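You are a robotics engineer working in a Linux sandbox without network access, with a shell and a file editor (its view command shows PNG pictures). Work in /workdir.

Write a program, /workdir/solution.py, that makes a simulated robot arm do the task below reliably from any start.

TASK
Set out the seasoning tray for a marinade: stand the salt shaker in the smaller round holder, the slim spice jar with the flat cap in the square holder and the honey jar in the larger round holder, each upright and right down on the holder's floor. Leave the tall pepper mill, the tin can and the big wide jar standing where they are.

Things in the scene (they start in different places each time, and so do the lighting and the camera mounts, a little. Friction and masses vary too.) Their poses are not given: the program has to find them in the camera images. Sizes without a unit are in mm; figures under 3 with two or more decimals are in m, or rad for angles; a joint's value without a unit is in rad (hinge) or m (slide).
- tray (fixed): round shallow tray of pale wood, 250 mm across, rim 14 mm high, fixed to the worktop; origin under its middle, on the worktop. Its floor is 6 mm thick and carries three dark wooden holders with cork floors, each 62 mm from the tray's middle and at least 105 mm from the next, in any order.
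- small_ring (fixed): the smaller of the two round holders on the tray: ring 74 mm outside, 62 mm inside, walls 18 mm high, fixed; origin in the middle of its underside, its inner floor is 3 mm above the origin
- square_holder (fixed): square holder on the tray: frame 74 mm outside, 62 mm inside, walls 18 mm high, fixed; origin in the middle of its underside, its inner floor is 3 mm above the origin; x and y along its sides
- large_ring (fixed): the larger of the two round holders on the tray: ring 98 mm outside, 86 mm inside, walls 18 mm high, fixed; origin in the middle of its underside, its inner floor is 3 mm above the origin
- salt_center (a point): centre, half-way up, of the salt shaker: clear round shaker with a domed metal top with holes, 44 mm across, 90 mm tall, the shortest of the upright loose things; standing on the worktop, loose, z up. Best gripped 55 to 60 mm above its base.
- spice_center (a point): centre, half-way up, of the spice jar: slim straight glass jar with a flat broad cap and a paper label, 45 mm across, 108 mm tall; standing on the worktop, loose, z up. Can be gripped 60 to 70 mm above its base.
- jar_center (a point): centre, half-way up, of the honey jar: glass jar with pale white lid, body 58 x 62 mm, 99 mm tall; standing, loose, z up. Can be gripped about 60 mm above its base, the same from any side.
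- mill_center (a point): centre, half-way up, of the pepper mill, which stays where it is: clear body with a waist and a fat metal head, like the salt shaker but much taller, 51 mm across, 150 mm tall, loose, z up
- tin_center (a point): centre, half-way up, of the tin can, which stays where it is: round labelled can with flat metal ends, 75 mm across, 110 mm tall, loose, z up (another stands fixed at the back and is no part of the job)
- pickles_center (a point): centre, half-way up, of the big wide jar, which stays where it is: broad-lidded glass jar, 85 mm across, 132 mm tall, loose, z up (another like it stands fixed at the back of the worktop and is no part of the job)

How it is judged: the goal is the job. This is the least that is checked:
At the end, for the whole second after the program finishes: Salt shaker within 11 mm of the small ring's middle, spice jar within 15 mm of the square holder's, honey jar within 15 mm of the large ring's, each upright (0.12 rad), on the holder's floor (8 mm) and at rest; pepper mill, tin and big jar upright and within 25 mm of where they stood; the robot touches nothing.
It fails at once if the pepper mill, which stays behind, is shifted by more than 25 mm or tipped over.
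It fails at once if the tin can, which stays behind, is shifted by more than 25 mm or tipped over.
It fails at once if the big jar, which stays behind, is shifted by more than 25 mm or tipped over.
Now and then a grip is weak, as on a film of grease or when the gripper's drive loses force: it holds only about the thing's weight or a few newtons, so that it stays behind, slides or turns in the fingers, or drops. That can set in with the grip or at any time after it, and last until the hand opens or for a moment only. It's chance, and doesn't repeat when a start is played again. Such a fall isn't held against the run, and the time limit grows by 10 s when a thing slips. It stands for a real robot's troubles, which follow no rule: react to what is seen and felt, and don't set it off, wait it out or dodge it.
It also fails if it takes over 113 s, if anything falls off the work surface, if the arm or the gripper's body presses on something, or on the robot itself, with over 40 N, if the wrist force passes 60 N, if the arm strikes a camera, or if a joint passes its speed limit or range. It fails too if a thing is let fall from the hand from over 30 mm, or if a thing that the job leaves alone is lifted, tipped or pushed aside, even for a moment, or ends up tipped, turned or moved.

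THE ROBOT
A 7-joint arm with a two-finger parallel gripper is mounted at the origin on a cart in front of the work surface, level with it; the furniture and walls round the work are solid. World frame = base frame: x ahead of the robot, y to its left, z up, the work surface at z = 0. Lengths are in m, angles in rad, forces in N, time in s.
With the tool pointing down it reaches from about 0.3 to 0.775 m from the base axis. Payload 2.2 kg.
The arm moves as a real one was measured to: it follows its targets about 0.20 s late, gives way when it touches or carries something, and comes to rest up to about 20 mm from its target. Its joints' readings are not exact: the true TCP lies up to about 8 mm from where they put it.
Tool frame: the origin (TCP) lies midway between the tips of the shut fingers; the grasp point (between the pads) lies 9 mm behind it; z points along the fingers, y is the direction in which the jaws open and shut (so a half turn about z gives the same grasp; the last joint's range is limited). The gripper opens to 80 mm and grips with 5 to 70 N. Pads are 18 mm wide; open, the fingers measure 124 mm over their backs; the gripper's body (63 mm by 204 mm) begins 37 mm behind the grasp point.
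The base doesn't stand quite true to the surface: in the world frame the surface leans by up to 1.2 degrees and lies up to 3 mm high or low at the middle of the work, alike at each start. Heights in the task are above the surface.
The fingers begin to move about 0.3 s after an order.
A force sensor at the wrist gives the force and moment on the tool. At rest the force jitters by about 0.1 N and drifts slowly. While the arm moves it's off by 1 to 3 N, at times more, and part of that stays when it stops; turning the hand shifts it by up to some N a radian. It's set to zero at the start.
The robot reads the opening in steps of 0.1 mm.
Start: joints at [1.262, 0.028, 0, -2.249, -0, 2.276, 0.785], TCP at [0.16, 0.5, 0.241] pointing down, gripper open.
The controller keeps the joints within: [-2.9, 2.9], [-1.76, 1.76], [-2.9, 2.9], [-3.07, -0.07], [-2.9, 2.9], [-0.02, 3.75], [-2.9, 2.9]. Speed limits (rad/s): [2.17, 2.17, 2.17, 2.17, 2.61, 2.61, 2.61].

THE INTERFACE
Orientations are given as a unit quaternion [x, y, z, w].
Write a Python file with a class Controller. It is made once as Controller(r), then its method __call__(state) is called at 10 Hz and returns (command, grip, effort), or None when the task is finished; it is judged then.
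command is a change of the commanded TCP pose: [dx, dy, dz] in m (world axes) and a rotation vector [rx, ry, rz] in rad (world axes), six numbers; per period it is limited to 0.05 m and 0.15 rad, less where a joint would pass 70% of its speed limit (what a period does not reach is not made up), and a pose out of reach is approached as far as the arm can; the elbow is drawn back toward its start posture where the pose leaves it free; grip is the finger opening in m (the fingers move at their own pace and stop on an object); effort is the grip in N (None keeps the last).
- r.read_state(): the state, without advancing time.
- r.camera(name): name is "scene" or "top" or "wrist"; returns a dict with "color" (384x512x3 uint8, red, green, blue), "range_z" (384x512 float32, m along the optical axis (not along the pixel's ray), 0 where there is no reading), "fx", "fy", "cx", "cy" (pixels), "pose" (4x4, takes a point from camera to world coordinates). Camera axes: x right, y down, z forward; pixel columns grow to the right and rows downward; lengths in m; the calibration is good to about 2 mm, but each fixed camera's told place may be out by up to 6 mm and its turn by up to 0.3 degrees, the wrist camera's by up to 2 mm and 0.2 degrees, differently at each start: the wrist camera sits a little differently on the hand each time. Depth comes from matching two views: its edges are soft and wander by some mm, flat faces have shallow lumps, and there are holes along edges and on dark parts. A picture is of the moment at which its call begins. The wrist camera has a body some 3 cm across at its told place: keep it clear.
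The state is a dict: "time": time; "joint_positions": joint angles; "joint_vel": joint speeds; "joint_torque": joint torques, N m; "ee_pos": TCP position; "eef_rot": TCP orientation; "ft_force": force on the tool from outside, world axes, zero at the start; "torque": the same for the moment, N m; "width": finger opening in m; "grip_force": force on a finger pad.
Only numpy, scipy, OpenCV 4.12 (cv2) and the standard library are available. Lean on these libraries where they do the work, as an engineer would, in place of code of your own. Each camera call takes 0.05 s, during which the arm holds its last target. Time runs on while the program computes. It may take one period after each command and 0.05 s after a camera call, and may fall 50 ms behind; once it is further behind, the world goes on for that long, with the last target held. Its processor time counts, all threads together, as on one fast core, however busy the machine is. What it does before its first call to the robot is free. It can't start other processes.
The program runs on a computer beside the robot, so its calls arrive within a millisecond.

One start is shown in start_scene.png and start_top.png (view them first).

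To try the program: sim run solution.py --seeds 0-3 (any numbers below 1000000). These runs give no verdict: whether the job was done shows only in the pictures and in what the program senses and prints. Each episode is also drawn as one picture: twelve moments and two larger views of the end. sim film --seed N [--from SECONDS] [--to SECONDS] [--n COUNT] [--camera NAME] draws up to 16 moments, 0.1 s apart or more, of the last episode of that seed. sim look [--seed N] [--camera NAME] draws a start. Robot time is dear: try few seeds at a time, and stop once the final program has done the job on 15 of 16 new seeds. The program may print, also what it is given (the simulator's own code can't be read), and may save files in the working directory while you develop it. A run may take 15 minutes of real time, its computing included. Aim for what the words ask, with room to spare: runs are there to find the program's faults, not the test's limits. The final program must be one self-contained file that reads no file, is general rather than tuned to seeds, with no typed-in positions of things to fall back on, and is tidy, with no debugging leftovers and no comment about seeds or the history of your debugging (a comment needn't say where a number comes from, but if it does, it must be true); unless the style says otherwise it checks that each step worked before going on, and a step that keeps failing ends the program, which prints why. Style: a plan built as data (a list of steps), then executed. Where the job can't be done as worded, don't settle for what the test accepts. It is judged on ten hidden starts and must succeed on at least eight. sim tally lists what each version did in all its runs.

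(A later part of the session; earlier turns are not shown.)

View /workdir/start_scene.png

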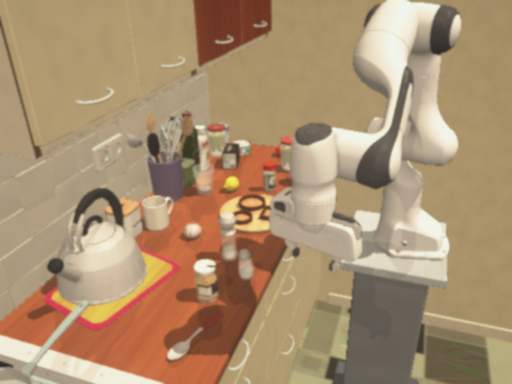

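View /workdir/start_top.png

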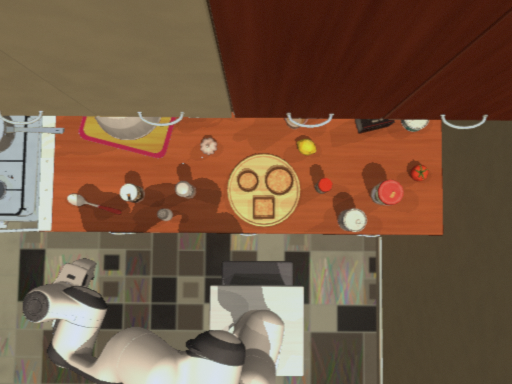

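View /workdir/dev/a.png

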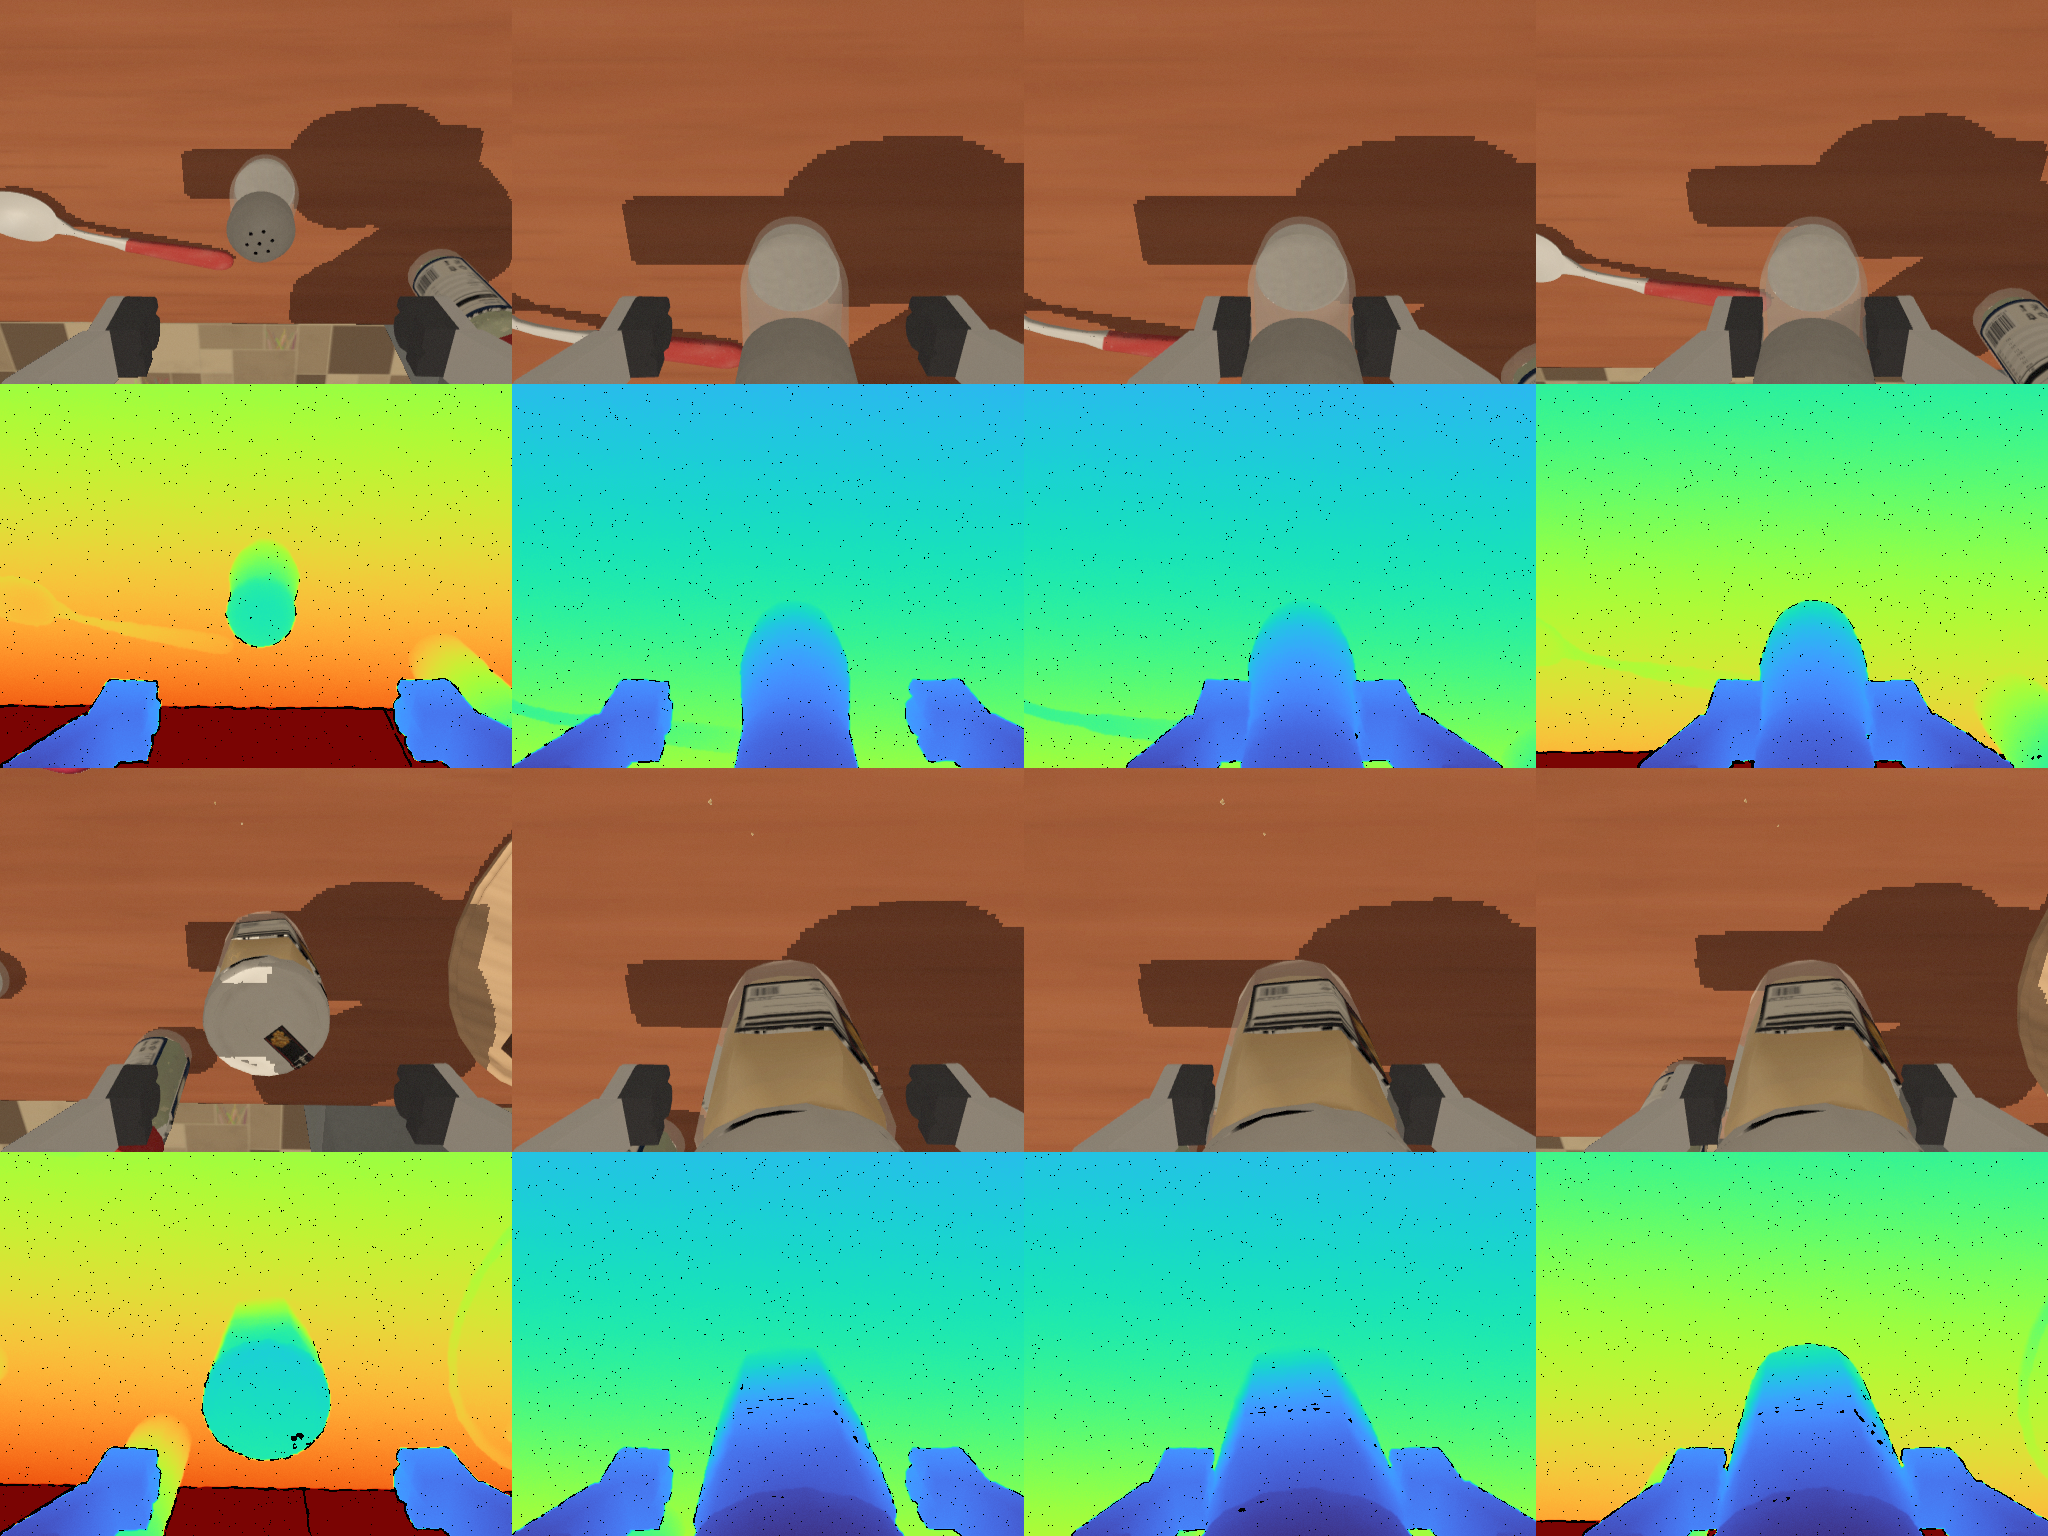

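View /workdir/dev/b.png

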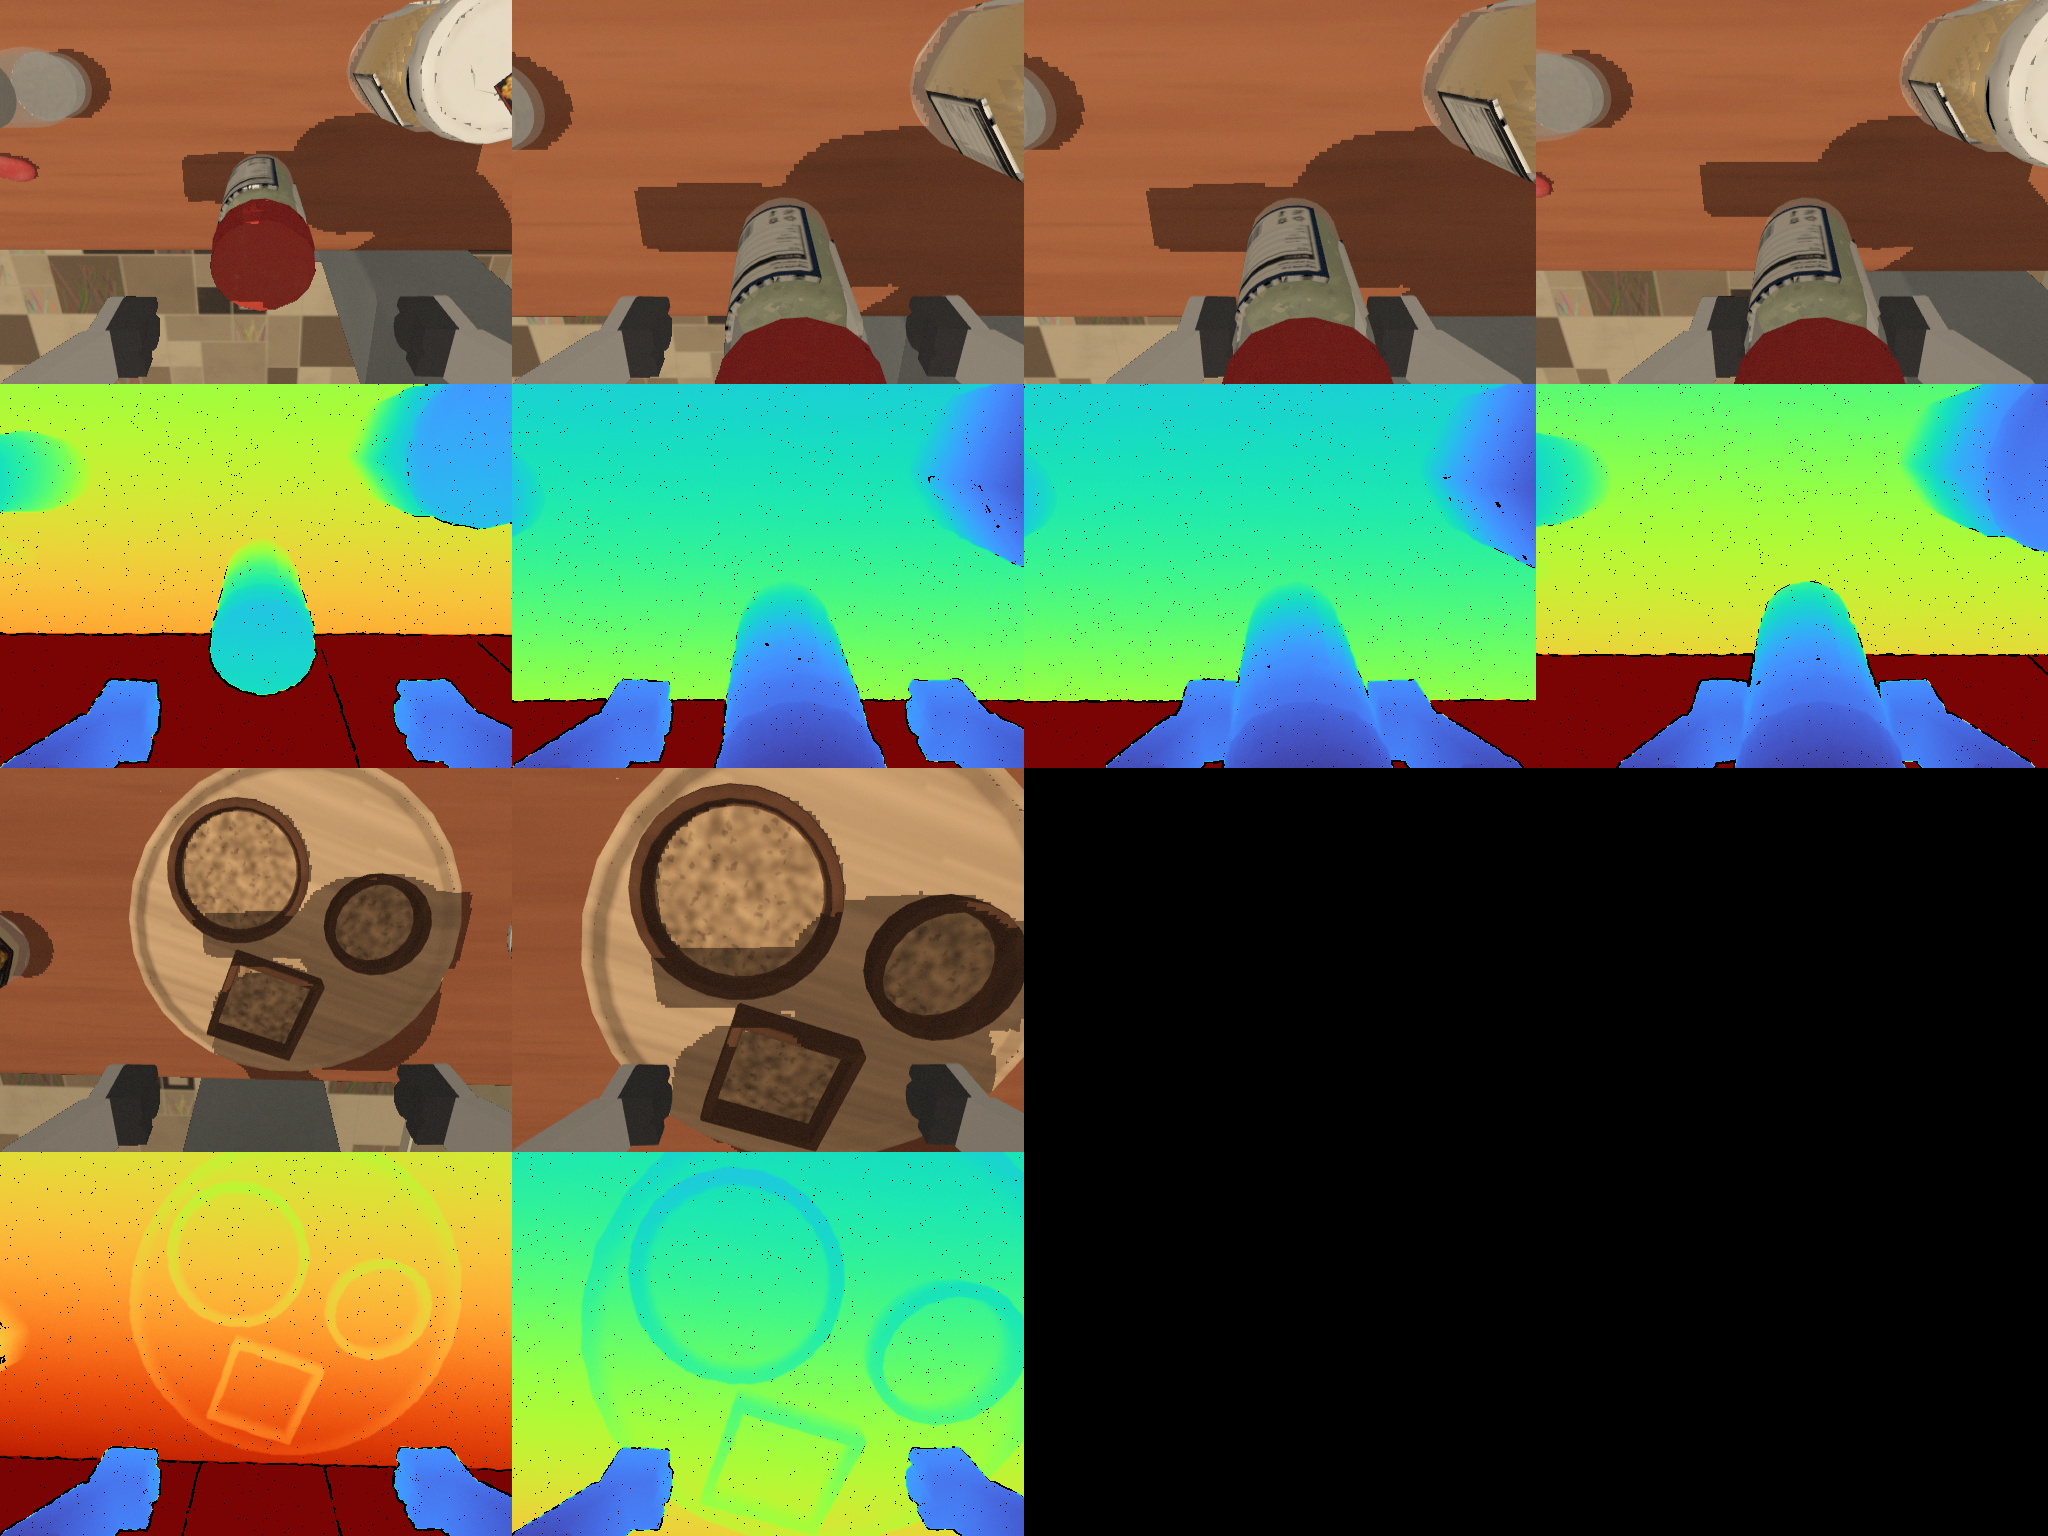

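```bash
cd /workdir; cat > dev/v4.py <<'E'
import numpy as np, pickle, cv2
from scipy.spatial.transform import Rotation as R
from scipy.optimize import least_squares
np.set_printoptions(precision=4,suppress=True,linewidth=200)
log,pics=pickle.load(open('dev/probe.pkl','rb'))
DH=[(0,.333,0),(0,0,-1),(0,.316,1),(.0825,0,1),(-.0825,.384,-1),(0,0,1),(.088,0,1)]
def fk(q):
    T=np.eye(4);Z=[];O=[]
    for (a,d,al),t in zip(DH,q):
        A=np.eye(4);A[:3,:3]=R.from_euler('XZ',[al*np.pi/2,t]).as_matrix();A[:3,3]=[a,-al*d,d*(al==0)];T=T@A;Z.append(T[:3,2]);O.append(T[:3,3])
    Z=np.array(Z);O=np.array(O);p=O[-1]+Z[-1]*(.107+.1124)
    return p,np.vstack([np.cross(Z,p-O).T,Z.T])
print([fk(l['joint_positions'])[0]-l['ee_pos'] for l in log[::100]])
J=np.array([fk(l['joint_positions'])[1] for l in log]);q=np.array([l['joint_positions'] for l in log]);qd=np.array([l['joint_vel'] for l in log])
x=np.array([l['ee_pos'] for l in log]);cmd=np.array([l['ref']+l['b'] for l in log])
rot=R.from_quat([l['eef_rot'] for l in log]);cr=R.from_rotvec([l['br'] for l in log])*R.from_rotvec([l['er'] for l in log])*rot
N=len(log);idx=np.arange(6,N)
E=np.stack([np.c_[cmd[idx-k]-x[idx],(cr[idx-k]*rot[idx].inv()).as_rotvec()] for k in range(1,6)],-1)
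free=np.array([l['grip_force']==0 and l['ee_pos'][2]>.075 for l in log])[idx]
W=np.array([1,1,1,.3,.3,.3])
def res(p,full=False):
    w=np.r_[p[:4],1-p[:4].sum()];c=p[4:11];s=np.zeros((N,7));L=abs(p[11])
    for i in range(1,N):
        d=q[i]-q[i-1];s[i]=np.sign(d)+(s[i-1]-np.sign(d))*np.exp(-abs(d)/L)
    e=E@w-np.einsum('nij,nj->ni',J,s*c+qd*p[12:19])[idx]-np.einsum('nij,j->ni',J,p[19:26])[idx]
    return e if full else np.r_[(e*W)[free].ravel(),p[12:19]*.02,p[19:]*.1]
p=least_squares(res,np.r_[0,.5,.5,0,np.ones(7)*.005,.002,np.zeros(14)],x_scale='jac').x
print(p[:4],p[4:11],p[11],p[12:19],p[19:]);print(res(p,True)[free].std(0),(E@[0,.5,.5,0,0])[free].std(0))
def cloud(c):
    z=c['range_z']; v,u=np.indices(z.shape)
    p=np.stack([(u-c['cx'])/c['fx']*z,(v-c['cy'])/c['fy']*z,z],-1)
    P=p@c['pose'][:3,:3].T+c['pose'][:3,3]; return P[z>0]
im=np.full((1400,1800,3),255,np.uint8)
for k,(n,st,c) in enumerate(pics[:12]):
    P=cloud(c);t=pics[k//4*4+1][1]['ee_pos'];P=P-[*t[:2],0]
    g=P[(abs(P[:,2])<.02)&(np.hypot(P[:,0],P[:,1])>.04)&(np.hypot(P[:,0],P[:,1])<.1)];a=np.linalg.lstsq(np.c_[g[:,:2],np.ones(len(g))],g[:,2],rcond=None)[0]
    print(n,a,st['width'],st['ft_force'],st['ee_pos'])
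    P[:,2]-=a[2]
    if k%4==3: P[:,2]-=st['ee_pos'][2]-pics[k-1][1]['ee_pos'][2]
    col=[(255,0,0),(0,0,255),None,(0,160,0)][k%4]
    if col is None: continue
    s=P[(abs(P[:,1])<.004)&(abs(P[:,0])<.05)&(P[:,2]>-.01)&(P[:,2]<.125)]
    im[(650-s[:,2]*5000).astype(int),(k//4*600+300+s[:,0]*5000).astype(int)]=col
    s=P[(abs(P[:,1])<.05)&(abs(P[:,0])<.05)&(P[:,2]>.02)&(P[:,2]<(.12 if k%4==0 else .05))]
    im[(1050-s[:,1]*5000).astype(int),(k//4*600+300+s[:,0]*5000).astype(int)]=col
im[0:700:50]=im[0:700:50]*.8;im[:,::50]=im[:,::50]*.8;im[700::50]=im[700::50]*.8
cv2.imwrite('dev/a.png',im)
E
python3 dev/v4.py
```

View /workdir/dev/a.png

```text
[array([-0.    , -0.    , -0.0002]), array([ 0.    ,  0.    , -0.0002]), array([ 0.    , -0.    , -0.0002]), array([-0.    , -0.    , -0.0002]), array([ 0.    , -0.    , -0.0002]), array([-0.    ,  0.    , -0.0002])]
[-0.3058  0.5915  0.3644  0.3232] [0.0012 0.0043 0.0011 0.0026 0.0126 0.0078 0.014 ] 0.00022502563993745633 [-0.0596 -0.0017 -0.0649  0.0109 -0.0243  0.0357 -0.0488] [-0.006  -0.0023  0.0046  0.0037  0.0112 -0.0025 -0.0132]
[0.0031 0.0022 0.0026 0.0061 0.006  0.0063] [0.0054 0.0049 0.006  0.01   0.0116 0.016 ]
salt hover [ 0.0097 -0.0076 -0.0027] 0.08000399999999999 [ 2.2614 -2.7845 -0.2508] [0.4684 0.4461 0.1308]
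salt down [ 0.0088 -0.009  -0.0029] 0.08000399999999999 [ 2.6257 -2.4152 -0.3123] [0.475  0.4515 0.0483]
salt shut [ 0.0097 -0.0087 -0.003 ] 0.03422 [ 2.9098 -2.5224 -0.1212] [0.4751 0.4514 0.0482]
salt up [ 0.0083 -0.0081 -0.0028] 0.03422 [ 2.1353 -2.8393 -1.2418] [0.4737 0.4502 0.0897]
honey hover [ 0.0074 -0.0145 -0.0001] 0.08000399999999999 [ 2.6928 -2.6793 -0.005 ] [0.4786 0.2292 0.1336]
honey down [ 0.0092 -0.0138 -0.0005] 0.08000399999999999 [ 2.1051 -2.8807 -0.1159] [0.4848 0.2327 0.0547]
honey shut [ 0.0122 -0.0143 -0.0007] 0.058882 [ 2.285  -3.1537 -0.3356] [0.4848 0.2327 0.0547]
honey up [ 0.0138 -0.0153 -0.0005] 0.058882 [ 2.7637 -2.5415 -4.0835] [0.4817 0.2318 0.0977]
spice hover [ 0.0184 -0.0143 -0.0015] 0.08000399999999999 [ 2.1826 -2.6451  0.3068] [0.3919 0.3089 0.1326]
spice down [ 0.0179 -0.0145 -0.0018] 0.08000399999999999 [ 2.3399 -2.338  -0.0379] [0.3969 0.3144 0.0629]
spice shut [ 0.0174 -0.0147 -0.0018] 0.043778 [ 2.6036 -2.4971 -0.2341] [0.397  0.3143 0.063 ]
spice up [ 0.0184 -0.014  -0.0017] 0.043778 [ 2.7368 -2.4885 -1.4519] [0.3949 0.3119 0.1067]
```

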